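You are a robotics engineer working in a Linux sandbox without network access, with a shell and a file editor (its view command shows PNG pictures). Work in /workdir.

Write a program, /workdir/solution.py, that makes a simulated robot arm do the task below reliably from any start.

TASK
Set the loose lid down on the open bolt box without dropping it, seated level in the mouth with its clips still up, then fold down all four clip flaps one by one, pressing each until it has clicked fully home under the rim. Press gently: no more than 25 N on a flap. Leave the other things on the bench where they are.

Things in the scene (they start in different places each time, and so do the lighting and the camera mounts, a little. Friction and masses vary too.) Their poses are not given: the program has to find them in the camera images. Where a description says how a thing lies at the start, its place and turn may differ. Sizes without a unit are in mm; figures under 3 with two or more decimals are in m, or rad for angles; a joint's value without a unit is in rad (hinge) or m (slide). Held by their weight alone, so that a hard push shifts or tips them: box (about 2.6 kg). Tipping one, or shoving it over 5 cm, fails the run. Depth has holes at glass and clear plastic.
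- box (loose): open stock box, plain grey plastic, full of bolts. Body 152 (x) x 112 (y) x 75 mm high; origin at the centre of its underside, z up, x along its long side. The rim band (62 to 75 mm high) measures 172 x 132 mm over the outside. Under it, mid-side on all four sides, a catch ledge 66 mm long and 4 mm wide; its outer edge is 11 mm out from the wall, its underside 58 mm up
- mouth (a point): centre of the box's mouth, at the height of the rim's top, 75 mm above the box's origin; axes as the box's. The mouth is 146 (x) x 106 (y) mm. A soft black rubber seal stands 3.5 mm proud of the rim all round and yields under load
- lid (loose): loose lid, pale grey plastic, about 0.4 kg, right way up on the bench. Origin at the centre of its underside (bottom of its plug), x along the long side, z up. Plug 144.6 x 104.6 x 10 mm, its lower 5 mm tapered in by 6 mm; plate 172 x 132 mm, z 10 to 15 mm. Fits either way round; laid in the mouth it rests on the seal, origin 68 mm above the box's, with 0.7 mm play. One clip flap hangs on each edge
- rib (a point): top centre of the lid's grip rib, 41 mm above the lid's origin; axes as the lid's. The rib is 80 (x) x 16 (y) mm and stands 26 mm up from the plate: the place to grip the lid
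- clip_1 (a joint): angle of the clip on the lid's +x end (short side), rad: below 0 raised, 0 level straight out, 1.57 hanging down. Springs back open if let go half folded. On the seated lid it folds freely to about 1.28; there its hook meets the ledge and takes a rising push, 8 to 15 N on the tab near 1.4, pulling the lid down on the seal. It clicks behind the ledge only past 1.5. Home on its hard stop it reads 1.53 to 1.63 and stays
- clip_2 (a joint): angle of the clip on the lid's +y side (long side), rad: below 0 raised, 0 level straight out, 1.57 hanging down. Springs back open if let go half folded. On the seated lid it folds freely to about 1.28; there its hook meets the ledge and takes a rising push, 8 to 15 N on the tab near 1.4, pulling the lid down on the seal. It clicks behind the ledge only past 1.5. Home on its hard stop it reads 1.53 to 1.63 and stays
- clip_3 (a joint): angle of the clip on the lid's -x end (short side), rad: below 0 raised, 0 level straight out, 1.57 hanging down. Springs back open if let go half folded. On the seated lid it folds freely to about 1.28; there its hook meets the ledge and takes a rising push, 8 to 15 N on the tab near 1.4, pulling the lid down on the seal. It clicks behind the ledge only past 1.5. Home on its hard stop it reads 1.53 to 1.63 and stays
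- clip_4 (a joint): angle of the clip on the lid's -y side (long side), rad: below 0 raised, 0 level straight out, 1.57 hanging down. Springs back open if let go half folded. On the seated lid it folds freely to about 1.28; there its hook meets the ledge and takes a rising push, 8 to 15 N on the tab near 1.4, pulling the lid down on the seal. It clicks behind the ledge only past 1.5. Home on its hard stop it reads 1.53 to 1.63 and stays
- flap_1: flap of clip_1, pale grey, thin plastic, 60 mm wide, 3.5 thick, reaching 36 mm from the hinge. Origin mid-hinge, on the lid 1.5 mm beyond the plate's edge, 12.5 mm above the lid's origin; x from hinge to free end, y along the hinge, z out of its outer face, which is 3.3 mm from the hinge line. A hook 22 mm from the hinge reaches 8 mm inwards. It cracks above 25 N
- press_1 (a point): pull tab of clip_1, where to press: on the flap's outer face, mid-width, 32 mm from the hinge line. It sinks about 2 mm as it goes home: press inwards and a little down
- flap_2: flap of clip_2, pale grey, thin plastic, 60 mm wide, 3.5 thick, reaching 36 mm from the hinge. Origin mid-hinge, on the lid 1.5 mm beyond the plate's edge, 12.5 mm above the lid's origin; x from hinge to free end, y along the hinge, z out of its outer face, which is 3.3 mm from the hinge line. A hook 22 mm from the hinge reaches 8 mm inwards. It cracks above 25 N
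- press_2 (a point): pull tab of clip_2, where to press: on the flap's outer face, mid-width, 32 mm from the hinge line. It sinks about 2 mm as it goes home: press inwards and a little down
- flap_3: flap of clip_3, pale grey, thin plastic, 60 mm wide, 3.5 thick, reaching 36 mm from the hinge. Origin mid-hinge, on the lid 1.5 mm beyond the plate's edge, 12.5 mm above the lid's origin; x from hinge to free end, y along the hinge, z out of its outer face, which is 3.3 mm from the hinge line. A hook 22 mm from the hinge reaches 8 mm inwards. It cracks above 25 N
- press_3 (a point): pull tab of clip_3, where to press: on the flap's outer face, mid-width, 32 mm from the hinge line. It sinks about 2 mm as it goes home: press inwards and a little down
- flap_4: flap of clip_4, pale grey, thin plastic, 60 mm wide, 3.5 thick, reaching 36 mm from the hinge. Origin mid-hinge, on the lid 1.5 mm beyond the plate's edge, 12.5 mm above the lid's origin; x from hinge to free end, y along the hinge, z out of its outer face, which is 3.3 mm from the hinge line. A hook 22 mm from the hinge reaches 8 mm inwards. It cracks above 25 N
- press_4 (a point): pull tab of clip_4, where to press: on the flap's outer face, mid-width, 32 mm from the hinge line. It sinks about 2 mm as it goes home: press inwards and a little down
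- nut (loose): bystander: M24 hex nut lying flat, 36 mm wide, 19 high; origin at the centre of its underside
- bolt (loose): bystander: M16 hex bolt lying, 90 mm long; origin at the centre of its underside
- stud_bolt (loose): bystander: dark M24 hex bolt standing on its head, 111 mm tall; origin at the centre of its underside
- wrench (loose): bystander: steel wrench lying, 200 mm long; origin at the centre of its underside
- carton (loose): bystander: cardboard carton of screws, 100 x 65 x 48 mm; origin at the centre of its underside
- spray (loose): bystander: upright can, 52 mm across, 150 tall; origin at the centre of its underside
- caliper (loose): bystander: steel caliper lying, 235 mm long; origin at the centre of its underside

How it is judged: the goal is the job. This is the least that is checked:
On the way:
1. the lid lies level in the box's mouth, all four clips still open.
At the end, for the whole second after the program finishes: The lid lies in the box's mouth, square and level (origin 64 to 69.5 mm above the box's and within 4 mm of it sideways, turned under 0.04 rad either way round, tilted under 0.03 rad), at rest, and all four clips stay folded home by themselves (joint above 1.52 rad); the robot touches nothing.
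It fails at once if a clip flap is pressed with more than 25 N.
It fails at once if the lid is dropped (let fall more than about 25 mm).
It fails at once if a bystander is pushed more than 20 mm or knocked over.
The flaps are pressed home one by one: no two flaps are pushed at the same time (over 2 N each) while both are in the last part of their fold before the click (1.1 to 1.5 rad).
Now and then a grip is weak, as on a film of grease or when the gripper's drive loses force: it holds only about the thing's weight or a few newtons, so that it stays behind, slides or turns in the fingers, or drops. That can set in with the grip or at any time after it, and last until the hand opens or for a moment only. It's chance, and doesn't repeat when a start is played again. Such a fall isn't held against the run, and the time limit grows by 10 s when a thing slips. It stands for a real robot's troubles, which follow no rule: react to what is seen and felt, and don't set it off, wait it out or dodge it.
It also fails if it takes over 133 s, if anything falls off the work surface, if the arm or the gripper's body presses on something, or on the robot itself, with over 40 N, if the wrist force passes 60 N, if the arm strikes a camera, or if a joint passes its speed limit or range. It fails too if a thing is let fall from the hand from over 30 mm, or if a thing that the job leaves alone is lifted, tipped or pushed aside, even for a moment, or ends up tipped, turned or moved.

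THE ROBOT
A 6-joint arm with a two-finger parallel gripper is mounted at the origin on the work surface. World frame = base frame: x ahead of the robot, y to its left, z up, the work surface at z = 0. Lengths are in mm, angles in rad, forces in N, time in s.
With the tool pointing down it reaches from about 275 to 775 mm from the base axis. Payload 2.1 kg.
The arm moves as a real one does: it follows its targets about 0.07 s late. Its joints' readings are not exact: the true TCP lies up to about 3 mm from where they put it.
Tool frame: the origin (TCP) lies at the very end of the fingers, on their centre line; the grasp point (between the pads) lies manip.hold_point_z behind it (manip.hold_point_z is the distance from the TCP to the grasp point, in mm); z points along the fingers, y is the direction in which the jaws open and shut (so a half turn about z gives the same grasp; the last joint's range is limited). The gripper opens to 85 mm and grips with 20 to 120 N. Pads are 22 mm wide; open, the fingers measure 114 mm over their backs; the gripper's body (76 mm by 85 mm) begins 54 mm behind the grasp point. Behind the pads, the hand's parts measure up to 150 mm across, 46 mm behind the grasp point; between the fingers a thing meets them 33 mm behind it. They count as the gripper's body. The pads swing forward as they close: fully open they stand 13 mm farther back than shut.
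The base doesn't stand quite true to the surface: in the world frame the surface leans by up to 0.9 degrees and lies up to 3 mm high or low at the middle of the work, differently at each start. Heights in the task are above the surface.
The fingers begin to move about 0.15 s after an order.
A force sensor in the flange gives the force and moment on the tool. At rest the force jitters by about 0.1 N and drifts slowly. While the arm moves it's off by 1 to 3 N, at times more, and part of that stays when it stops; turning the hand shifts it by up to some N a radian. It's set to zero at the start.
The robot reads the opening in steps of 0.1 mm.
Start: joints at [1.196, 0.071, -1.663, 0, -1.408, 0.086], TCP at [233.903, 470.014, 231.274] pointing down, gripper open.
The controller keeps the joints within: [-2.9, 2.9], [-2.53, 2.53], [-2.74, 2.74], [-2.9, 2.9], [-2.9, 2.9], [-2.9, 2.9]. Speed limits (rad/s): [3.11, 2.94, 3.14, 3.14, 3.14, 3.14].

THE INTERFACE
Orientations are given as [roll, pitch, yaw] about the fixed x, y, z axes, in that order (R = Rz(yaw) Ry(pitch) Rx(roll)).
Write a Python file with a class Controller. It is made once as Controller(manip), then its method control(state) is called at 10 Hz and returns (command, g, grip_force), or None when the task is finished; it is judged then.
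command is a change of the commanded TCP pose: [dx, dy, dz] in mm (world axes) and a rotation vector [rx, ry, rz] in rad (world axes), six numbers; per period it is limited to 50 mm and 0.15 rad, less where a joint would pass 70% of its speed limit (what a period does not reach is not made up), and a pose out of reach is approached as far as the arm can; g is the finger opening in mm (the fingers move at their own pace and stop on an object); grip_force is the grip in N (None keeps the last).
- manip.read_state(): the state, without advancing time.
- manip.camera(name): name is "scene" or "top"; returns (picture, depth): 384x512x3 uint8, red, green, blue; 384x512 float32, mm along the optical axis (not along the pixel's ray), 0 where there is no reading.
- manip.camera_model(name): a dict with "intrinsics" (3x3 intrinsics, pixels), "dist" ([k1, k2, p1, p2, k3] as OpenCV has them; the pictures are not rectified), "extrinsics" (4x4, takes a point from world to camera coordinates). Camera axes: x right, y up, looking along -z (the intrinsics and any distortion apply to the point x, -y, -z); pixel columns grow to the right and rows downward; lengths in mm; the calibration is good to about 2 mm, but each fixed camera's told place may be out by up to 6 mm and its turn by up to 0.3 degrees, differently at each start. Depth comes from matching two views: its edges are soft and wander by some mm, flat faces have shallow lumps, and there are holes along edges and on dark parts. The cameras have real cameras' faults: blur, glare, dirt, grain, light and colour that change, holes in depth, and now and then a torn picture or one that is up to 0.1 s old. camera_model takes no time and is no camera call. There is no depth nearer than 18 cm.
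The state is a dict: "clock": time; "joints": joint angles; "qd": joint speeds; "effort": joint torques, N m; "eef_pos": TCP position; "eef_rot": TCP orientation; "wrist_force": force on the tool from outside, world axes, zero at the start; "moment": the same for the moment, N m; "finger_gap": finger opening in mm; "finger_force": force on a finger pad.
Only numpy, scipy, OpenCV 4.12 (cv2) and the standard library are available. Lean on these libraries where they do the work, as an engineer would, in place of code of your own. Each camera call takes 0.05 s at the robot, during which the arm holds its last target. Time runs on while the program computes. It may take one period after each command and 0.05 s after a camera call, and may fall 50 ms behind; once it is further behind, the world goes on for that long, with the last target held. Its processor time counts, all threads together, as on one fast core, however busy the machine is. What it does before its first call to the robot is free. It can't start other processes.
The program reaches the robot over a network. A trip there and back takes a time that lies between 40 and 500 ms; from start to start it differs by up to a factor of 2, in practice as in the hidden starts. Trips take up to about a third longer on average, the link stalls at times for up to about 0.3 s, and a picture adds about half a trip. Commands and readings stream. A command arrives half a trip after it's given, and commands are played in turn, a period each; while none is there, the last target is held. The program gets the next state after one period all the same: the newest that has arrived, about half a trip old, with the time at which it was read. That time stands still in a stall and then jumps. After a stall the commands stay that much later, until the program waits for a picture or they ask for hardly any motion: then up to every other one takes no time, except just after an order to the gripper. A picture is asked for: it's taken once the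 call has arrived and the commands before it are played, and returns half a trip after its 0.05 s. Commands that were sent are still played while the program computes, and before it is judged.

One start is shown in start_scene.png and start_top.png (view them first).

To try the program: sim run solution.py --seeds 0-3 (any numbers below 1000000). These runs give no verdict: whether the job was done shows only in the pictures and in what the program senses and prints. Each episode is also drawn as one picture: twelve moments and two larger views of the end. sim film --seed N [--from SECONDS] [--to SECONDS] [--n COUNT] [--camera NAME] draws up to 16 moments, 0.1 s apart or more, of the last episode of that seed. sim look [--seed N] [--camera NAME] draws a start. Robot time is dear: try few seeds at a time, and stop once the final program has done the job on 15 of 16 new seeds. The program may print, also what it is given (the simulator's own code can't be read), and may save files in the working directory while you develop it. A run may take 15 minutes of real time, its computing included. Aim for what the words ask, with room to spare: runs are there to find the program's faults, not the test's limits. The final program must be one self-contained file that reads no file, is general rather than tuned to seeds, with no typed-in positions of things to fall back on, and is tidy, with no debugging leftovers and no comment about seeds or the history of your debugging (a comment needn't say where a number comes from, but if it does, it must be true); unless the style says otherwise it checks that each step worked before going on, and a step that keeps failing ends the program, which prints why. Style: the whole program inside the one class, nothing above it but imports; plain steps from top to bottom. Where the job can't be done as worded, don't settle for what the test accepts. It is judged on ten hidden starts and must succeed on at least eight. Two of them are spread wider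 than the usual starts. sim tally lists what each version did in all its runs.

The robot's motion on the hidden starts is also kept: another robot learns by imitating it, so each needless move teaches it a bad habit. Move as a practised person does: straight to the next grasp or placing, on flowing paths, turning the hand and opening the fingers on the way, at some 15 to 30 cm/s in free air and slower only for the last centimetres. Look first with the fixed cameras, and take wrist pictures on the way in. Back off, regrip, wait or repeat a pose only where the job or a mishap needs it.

View /workdir/start_scene.png

View /workdir/start_top.png

```bash
cd /workdir; ls -la; sim --help; sim run --help; sim film --help; sim look --help; nproc; python3 -c "import matplotlib; print(matplotlib.__version__)"
```

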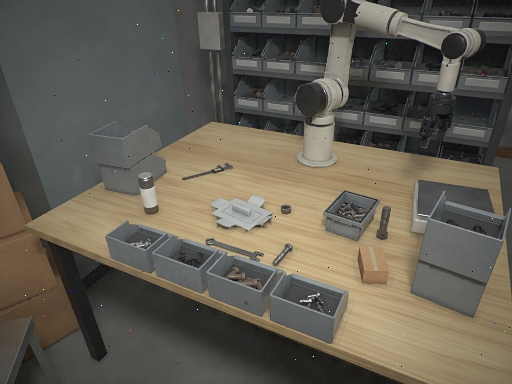

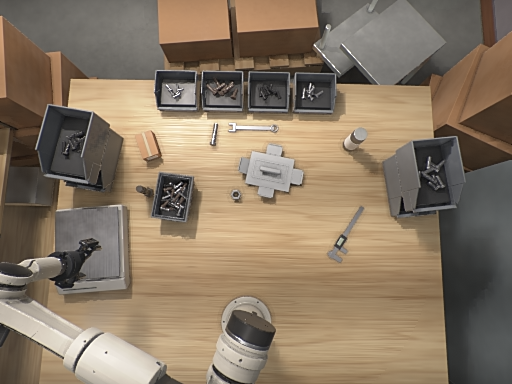

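```text
total 520
drwxr-xr-x  3 agent agent   4096 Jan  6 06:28 .
drwxr-xr-x 23 root  root    4096 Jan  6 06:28 ..
drwxr-xr-x  2 agent agent   4096 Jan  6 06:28 pics
-rw-r--r--  1 agent agent 283250 Jan  1  1970 start_scene.png
-rw-r--r--  1 agent agent 229874 Jan  1  1970 start_top.png
usage: sim [-h] {run,look,film,tally} ...

positional arguments:
  {run,look,film,tally}

options:
  -h, --help            show this help message and exit
usage: sim run [-h] [--seeds SEEDS] [--film] program

positional arguments:
  program

options:
  -h, --help     show this help message and exit
  --seeds SEEDS
  --film
usage: sim film [-h] [--seed SEED] [--from START] [--to STOP] [--n N]
                [--camera CAMERA]

options:
  -h, --help       show this help message and exit
  --seed SEED
  --from START
  --to STOP
  --n N
  --camera CAMERA
usage: sim look [-h] [--seed SEED] [--camera CAMERA]

options:
  -h, --help       show this help message and exit
  --seed SEED
  --camera CAMERA
4
Traceback (most recent call last):
  File "<string>", line 1, in <module>
    import matplotlib; print(matplotlib.__version__)
    ^^^^^^^^^^^^^^^^^
ModuleNotFoundError: No module named 'matplotlib'
```

```bash
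cd /workdir; mkdir -p data; cat > grab.py <<'E'
import numpy as np, pickle, time, os
class Controller:
    def __init__(s, manip):
        s.m=manip
        print([a for a in dir(manip) if not a.startswith('_')], manip.hold_point_z)
    def control(s, st):
        d={'st':st}
        for n in ('top','scene'):
            d[n+'_m']=s.m.camera_model(n)
            d[n]=[]
            for i in range(4):
                d[n].append(s.m.camera(n))
                print(s.m.read_state()['clock'],end=' ')
        k=len(os.listdir('data'))
        pickle.dump(d,open('data/g%d_%d.pkl'%(k,os.getpid()),'wb'))
        print(st); print(d['top_m'],d['scene_m'])
        return None
E
time sim run grab.py --seeds 0-0; ls data pics
```

```text
seed 0: ran (5.23 s)
  peaks (forces smoothed over 0.04 s; joint_speed as a share of its limit): {'wrist_N': 0.04, 'joint_speed': 0.0}
  printed:
    ['Unreachable', 'camera', 'camera_model', 'hold_point_z', 'read_state'] 18.700000000000003
    0.3417 0.85 1.3667 1.8 2.325 2.8 3.3083 3.7333 {'clock': 0.0, 'joints': array([ 1.19548921e+00,  7.06233676e-02, -1.66331129e+00,  7.48436955e-05,
           -1.40770658e+00,  8.64692599e-02]), 'qd': array([ 0.00054733, -0.00014397, -0.00058785, -0.00025741,  0.00065043,
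           -0.00025445]), 'effort': array([-2.50867123e-02, -2.78701602e+01,  2.39487231e+01, -8.21024879e-01,
           -1.57327180e-02,  1.15972108e-02]), 'eef_pos': array([233.88239272, 470.0122925 , 231.25222482]), 'eef_rot': array([-3.14152328e+00,  5.47814413e-05,  1.10900780e+00]), 'wrist_force': array([0., 0., 0.]), 'moment': array([-2.74281192e-05, -3.85922400e-04,  2.33448473e-04]), 'finger_force': 0.0, 'finger_gap': 85.37100000000001}
    {'intrinsics': array([[312.232,   0.   , 260.212],
           [  0.   , 311.792, 192.116],
           [  0.   ,   0.   ,   1.   ]]), 'dist': array([-0.05142,  0.05872, -0.00047,  0.00085, -0.01933]), 'extrinsics': array([[-7.31868582e-03, -9.99952298e-01, -6.46834493e-03,
            -3.34486828e+01],
           [ 9.88546961e-01, -8.20997171e-03,  1.50690084e-01,
            -5.04948065e+02],
           [-1.50736000e-01, -5.29140935e-03,  9.88559892e-01,
            -1.14150620e+03],
           [ 0.00000000e+00,  0.00000000e+00,  0.00000000e+00,
             1.00000000e+00]])} {'intrinsics': array([[369.616     ,   0.        , 258.42266667],
           [  0.        , 369.728     , 193.20133333],
           [  0.        ,   0.        ,   1.        ]]), 'dist': array([ 5.900e-03, -4.444e-02, -1.500e-04, -7.000e-05,  3.001e-02]), 'extrinsics': array([[-4.44147911e-01,  8.95813287e-01,  1.58488864e-02,
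             2.32485781e+02],
           [-4.57060433e-01, -2.41756053e-01,  8.55949632e-01,
             1.57018906e+02],
           [ 7.70602618e-01,  3.72924342e-01,  5.16816255e-01,
            -1.72605162e+03],
           [ 0.00000000e+00,  0.00000000e+00,  0.00000000e+00,
             1.00000000e+00]])}
1 run
data:
g0_864.pkl

pics:

real	0m10.777s
user	0m0.027s
sys	0m0.008s
```

```bash
cd /workdir; sed -i 's/range(4)/range(3)/; /print(st)/d' grab.py; time sim run grab.py --seeds 1-7 | grep -v Unreach; ls data pics; sim look --seed 1 --camera top; python3 -V
```

```text
seed 1: ran (4.58 s)
  peaks (forces smoothed over 0.04 s; joint_speed as a share of its limit): {'wrist_N': 0.03, 'joint_speed': 0.0}
  printed:
    0.3667 0.9417 1.4667 2.0417 2.5833 3.0917 
seed 2: ran (4.7 s)
  peaks (forces smoothed over 0.04 s; joint_speed as a share of its limit): {'wrist_N': 0.04, 'joint_speed': 0.0}
  printed:
    0.3833 0.925 1.4333 2.0 2.6583 3.2333 
seed 3: ran (4.38 s)
  peaks (forces smoothed over 0.04 s; joint_speed as a share of its limit): {'wrist_N': 0.03, 'joint_speed': 0.0}
  printed:
    0.3417 0.8917 1.3833 1.8833 2.3917 2.925 
seed 4: ran (5.5 s)
  peaks (forces smoothed over 0.04 s; joint_speed as a share of its limit): {'wrist_N': 0.02, 'joint_speed': 0.0}
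  printed:
    0.5 1.1583 1.7917 2.5667 3.3333 3.925 
seed 5: ran (5.58 s)
  peaks (forces smoothed over 0.04 s; joint_speed as a share of its limit): {'wrist_N': 0.03, 'joint_speed': 0.0}
  printed:
    0.5333 1.25 1.9167 2.6 3.2917 4.05 
seed 6: ran (4.67 s)
  peaks (forces smoothed over 0.04 s; joint_speed as a share of its limit): {'wrist_N': 0.02, 'joint_speed': 0.0}
  printed:
    0.4 0.9417 1.5333 2.1 2.6083 3.175 
seed 7: ran (4.53 s)
  peaks (forces smoothed over 0.04 s; joint_speed as a share of its limit): {'wrist_N': 0.03, 'joint_speed': 0.0}
  printed:
    0.3917 0.95 1.5083 2.0333 2.5583 3.075 
7 run
data:
g0_864.pkl
g1_1283.pkl
g2_1280.pkl
g3_1281.pkl
g4_1282.pkl
g5_2463.pkl
g6_2466.pkl
g7_2460.pkl

pics:
picture: /workdir/pics/look_1.png
Python 3.13.15

real	0m20.773s
user	0m0.031s
sys	0m0.008s
```

```bash
cd /workdir; cat > viz.py <<'E'
import numpy as np, cv2, pickle, glob
def cloud(m,dep):
    v,u=np.mgrid[:384,:512]
    n=cv2.undistortPoints(np.stack([u,v],-1).reshape(-1,1,2).astype(np.float64),m['intrinsics'],m['dist']).reshape(384,512,2)
    pc=np.stack([n[...,0]*dep,-n[...,1]*dep,-dep],-1)
    E=np.linalg.inv(m['extrinsics'])
    return pc@E[:3,:3].T+E[:3,3]
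def load(i):
    return pickle.load(open(sorted(glob.glob('data/g*.pkl'))[i],'rb'))
if __name__=='__main__':
    T=[];S=[]
    for i in range(8):
        d=load(i)
        im,dep=d['top'][0]
        P=cloud(d['top_m'],dep)
        h=cv2.applyColorMap(np.clip((P[...,2]+10)*2.4,0,255).astype(np.uint8),cv2.COLORMAP_TURBO);h[dep==0]=0
        T.append(np.hstack([im[60:300,90:430,::-1],h[60:300,90:430]]))
        im,dep=d['scene'][0]
        P=cloud(d['scene_m'],dep)
        h=cv2.applyColorMap(np.clip((P[...,2]+10)*2.4,0,255).astype(np.uint8),cv2.COLORMAP_TURBO);h[dep==0]=0
        S.append(np.hstack([im[110:350,110:450,::-1],h[110:350,110:450]]))
    for n,A in (('T',T),('S',S)):
        cv2.imwrite('pics/%s.png'%n,np.vstack([np.hstack(A[i:i+2]) for i in range(0,8,2)]))
    d=load(0)
    r=[]
    for n,(y,x) in (('top',(125,130)),('scene',(165,195))):
        im,dep=d[n][0];P=cloud(d[n+'_m'],dep)
        h=cv2.applyColorMap(np.clip((P[...,2]+10)*2.4,0,255).astype(np.uint8),cv2.COLORMAP_TURBO);h[dep==0]=0
        r.append(np.vstack([cv2.resize(a[y:y+105,x:x+200],None,fx=4,fy=4,interpolation=cv2.INTER_NEAREST) for a in (im[...,::-1],h)]))
    cv2.imwrite('pics/Z.png',np.hstack(r))
E
python3 viz.py
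```

View /workdir/pics/T.png

View /workdir/pics/S.png

View /workdir/pics/Z.png

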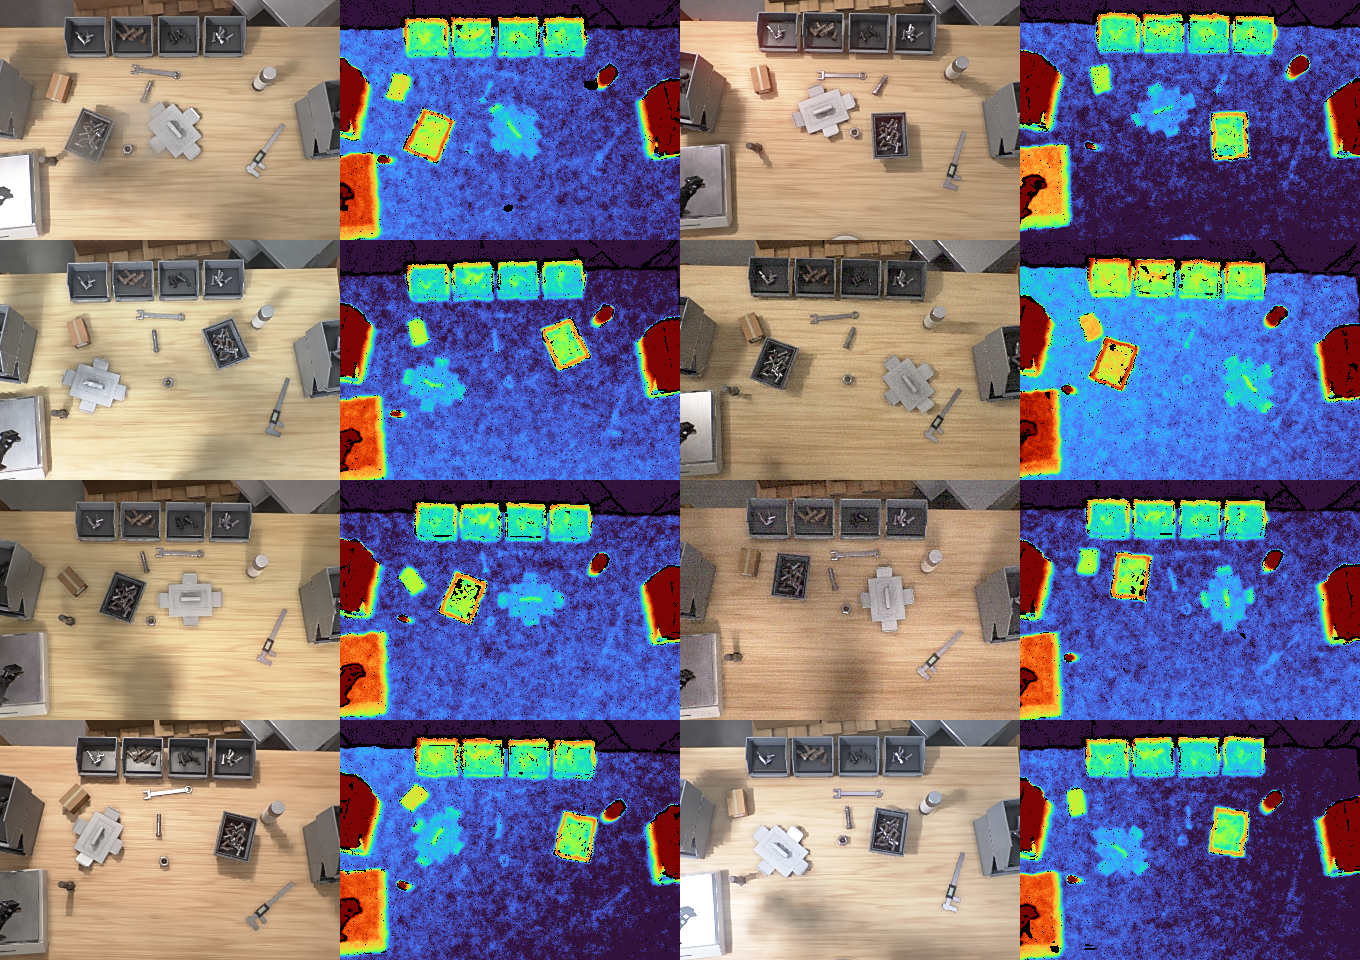

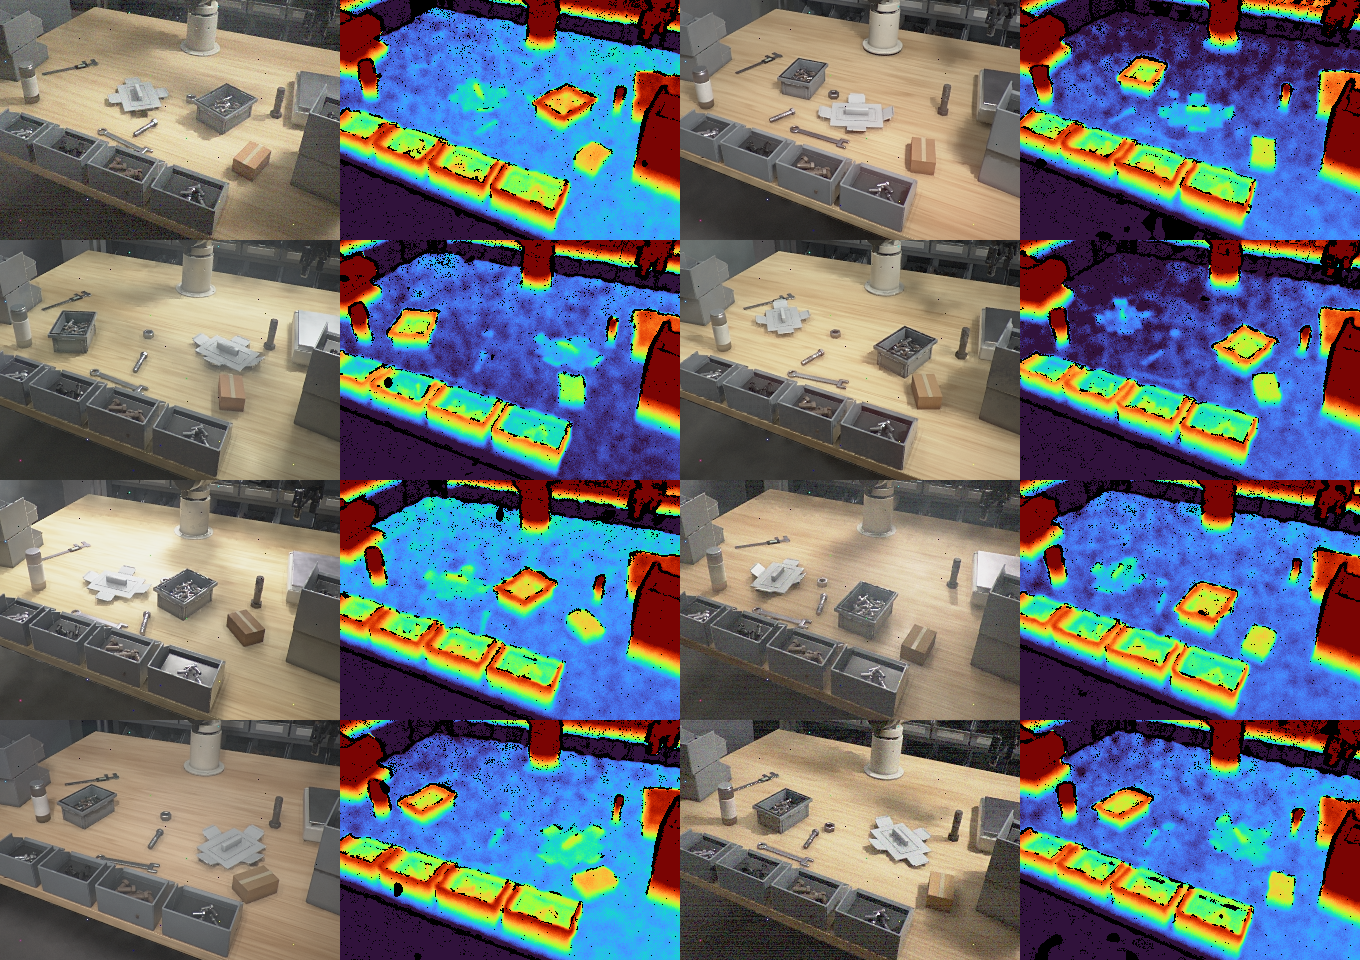

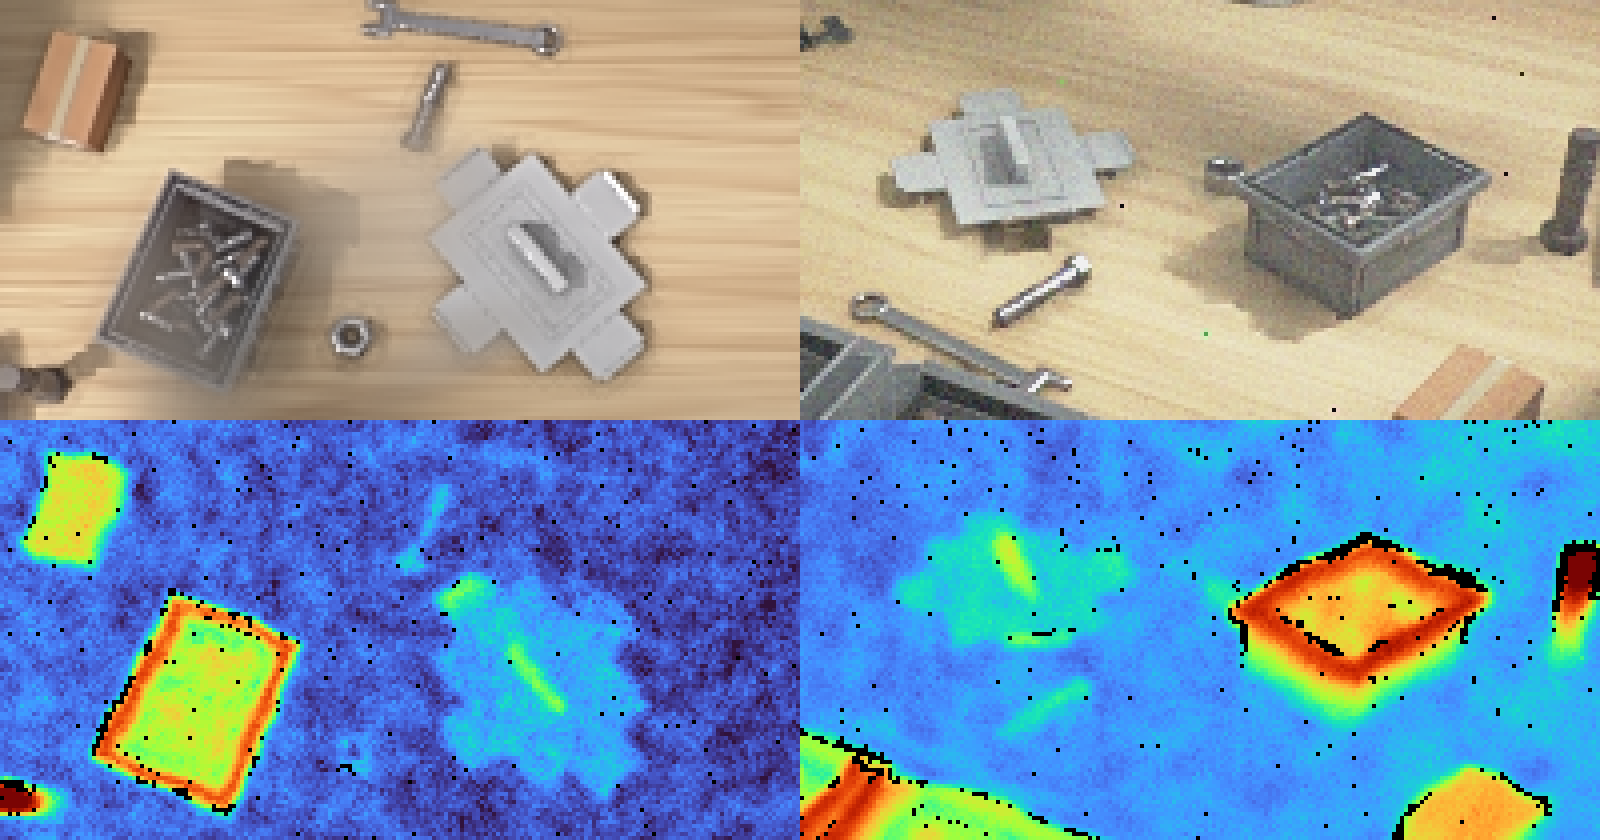

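```bash
cd /workdir; cat > a1.py <<'E'
from viz import *
np.set_printoptions(precision=2,suppress=True)
rows=[]
for i in range(8):
    d=load(i);r=[]
    for n in ('top','scene'):
        m=d[n+'_m'];C=np.linalg.inv(m['extrinsics'])[:3,3]
        for k in range(2):
            P=cloud(m,d[n][k][1]);ok=(d[n][k][1]>0)&(P[...,0]>150)&(P[...,0]<780)&(abs(P[...,1])<450)&(abs(P[...,2])<30)
            p=P[ok];A=np.c_[(p[:,0]-500)/1000,p[:,1]/1000,np.ones(len(p))];w=np.ones(len(p),bool)
            for _ in range(6):
                c=np.linalg.lstsq(A[w],p[w,2],rcond=None)[0];e=p[:,2]-A@c;w=abs(e)<2*e[w].std()+1
            print(i,n,C,c,e[w].std().round(2),end=' | ' if k==0 else '\n')
    # ortho views
    m=d['top_m'];im=np.mean([a[0] for a in d['top']],0).astype(np.uint8)
    X,Y=np.meshgrid(np.arange(880,330,-1.),np.arange(480,-480,-1.),indexing='ij')
    pc=np.stack([X,Y,X*0+30],-1).reshape(-1,3)@m['extrinsics'][:3,:3].T+m['extrinsics'][:3,3]
    uv=cv2.projectPoints(pc*[1,-1,-1],np.zeros(3),np.zeros(3),m['intrinsics'],m['dist'])[0].reshape(*X.shape,2).astype(np.float32)
    rows.append(cv2.remap(im,uv,None,cv2.INTER_CUBIC)[...,::-1])
cv2.imwrite('pics/O.png',np.vstack([np.hstack(rows[i:i+2]) for i in range(0,6,2)]))
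E
python3 a1.py; sim look --seed 1 --camera foo
```

View /workdir/pics/O.png

View /workdir/pics/look_1.png

```text
0 top [ 326.85  -43.63 1204.32] [-0.13  9.12  0.49] 3.25 | 0 top [ 326.85  -43.63 1204.32] [-1.27  9.22  0.35] 3.22
0 scene [1505.13  473.38  753.97] [-2.88 11.89  9.93] 2.89 | 0 scene [1505.13  473.38  753.97] [-3.06 12.28 10.15] 2.95
1 top [ 315.23  -28.14 1224.14] [15.96  0.84 -5.69] 3.34 | 1 top [ 315.23  -28.14 1224.14] [15.25  0.34 -5.85] 3.35
1 scene [1512.41  467.18  749.49] [18.85  2.77 -0.54] 3.03 | 1 scene [1512.41  467.18  749.49] [17.82  0.53 -0.53] 3.1
2 top [ 323.36  -22.32 1225.48] [-13.59   3.3   -1.32] 3.33 | 2 top [ 323.36  -22.32 1225.48] [-15.42   2.68  -1.47] 3.3
2 scene [1516.86  456.57  697.33] [-11.18   0.07  -0.74] 2.8 | 2 scene [1516.86  456.57  697.33] [-11.64   0.93  -0.98] 2.89
3 top [ 316.17  -19.65 1229.38] [ 5.28 10.57  8.17] 3.28 | 3 top [ 316.17  -19.65 1229.38] [ 5.15 10.32  7.84] 3.3
3 scene [1521.69  479.55  739.63] [ 2.22 15.12 -3.28] 3.12 | 3 scene [1521.69  479.55  739.63] [ 2.2  14.25 -3.19] 3.02
4 top [ 321.51  -32.4  1229.05] [-7.24 -1.18 -0.72] 3.3 | 4 top [ 321.51  -32.4  1229.05] [-7.44 -1.15 -0.63] 3.31
4 scene [1526.57  497.31  727.  ] [-9.68 -3.4  10.78] 2.89 | 4 scene [1526.57  497.31  727.  ] [-11.81  -3.39  10.37] 2.8
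5 top [ 359.81  -41.21 1219.36] [-8.92  0.23 -1.04] 3.27 | 5 top [ 359.81  -41.21 1219.36] [-9.77  0.27 -1.09] 3.29
5 scene [1514.75  470.21  733.19] [-5.62  3.57  3.85] 2.99 | 5 scene [1514.75  470.21  733.19] [-3.56  3.15  3.78] 2.95
6 top [ 298.77  -46.87 1206.1 ] [11.64 12.21 -2.74] 3.29 | 6 top [ 298.77  -46.87 1206.1 ] [12.72 11.72 -2.71] 3.3
6 scene [1492.21  455.47  723.85] [ 5.08 12.97  8.44] 2.95 | 6 scene [1492.21  455.47  723.85] [ 3.62 13.48  8.33] 2.91
7 top [ 320.25  -27.71 1212.43] [-1.4  14.24 -4.86] 3.27 | 7 top [ 320.25  -27.71 1212.43] [-1.11 14.6  -4.81] 3.3
7 scene [1511.57  457.24  739.88] [-1.56  8.49  5.15] 3.02 | 7 scene [1511.57  457.24  739.88] [-2.28  8.75  5.17] 3.05
refused: cameras: scene, top
```

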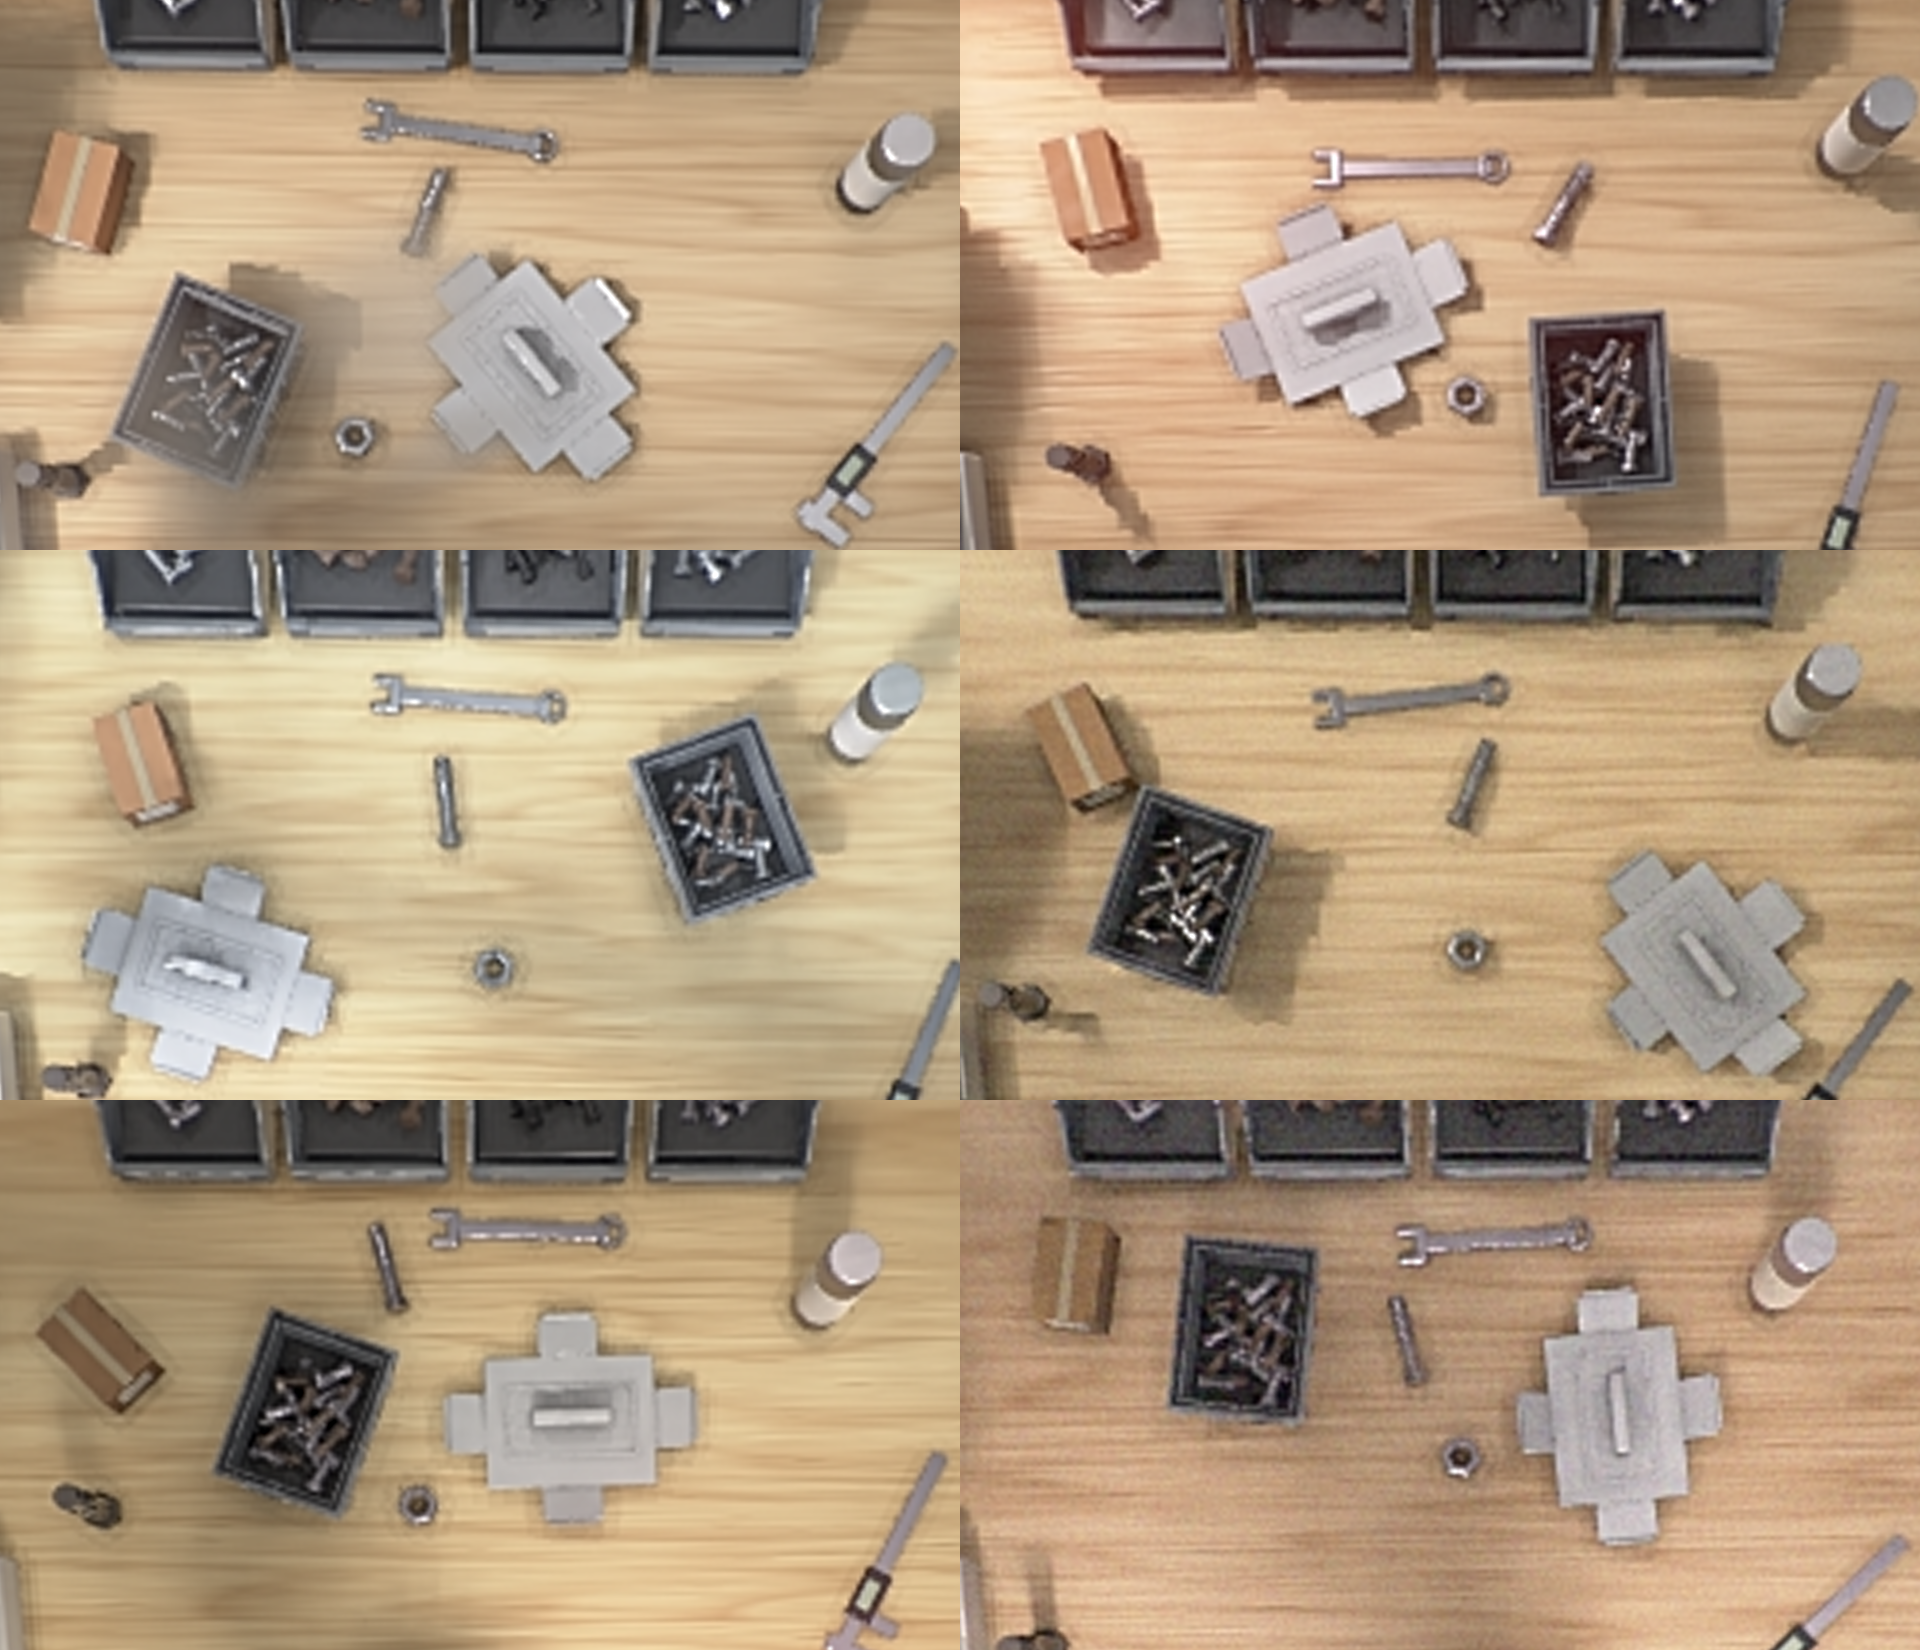

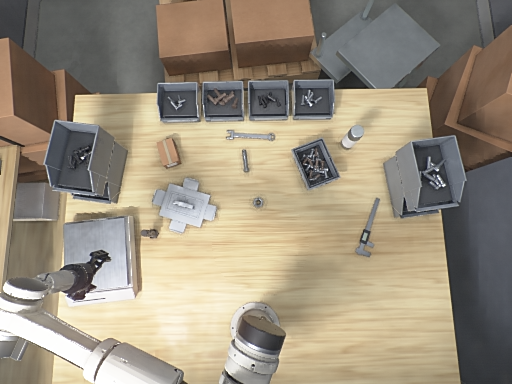

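```bash
cd /workdir; cat > a2.py <<'E'
from viz import *
T=[]
for i in range(8):
    d=load(i);r=[]
    for n,(y,x) in (('top',(110,120)),('scene',(150,160))):
        im=d[n][0][0].astype(np.float32)
        c=np.log((im[...,0]+8)/(im[...,2]+8))
        r.append(cv2.resize(np.clip(c[y:y+130,x:x+250]*280+70,0,255).astype(np.uint8),None,fx=2,fy=2,interpolation=cv2.INTER_NEAREST))
    T.append(np.hstack(r))
cv2.imwrite('pics/C.png',np.vstack([np.hstack(T[i:i+2]) for i in range(0,8,2)]))
E
python3 a2.py
```

View /workdir/pics/C.png

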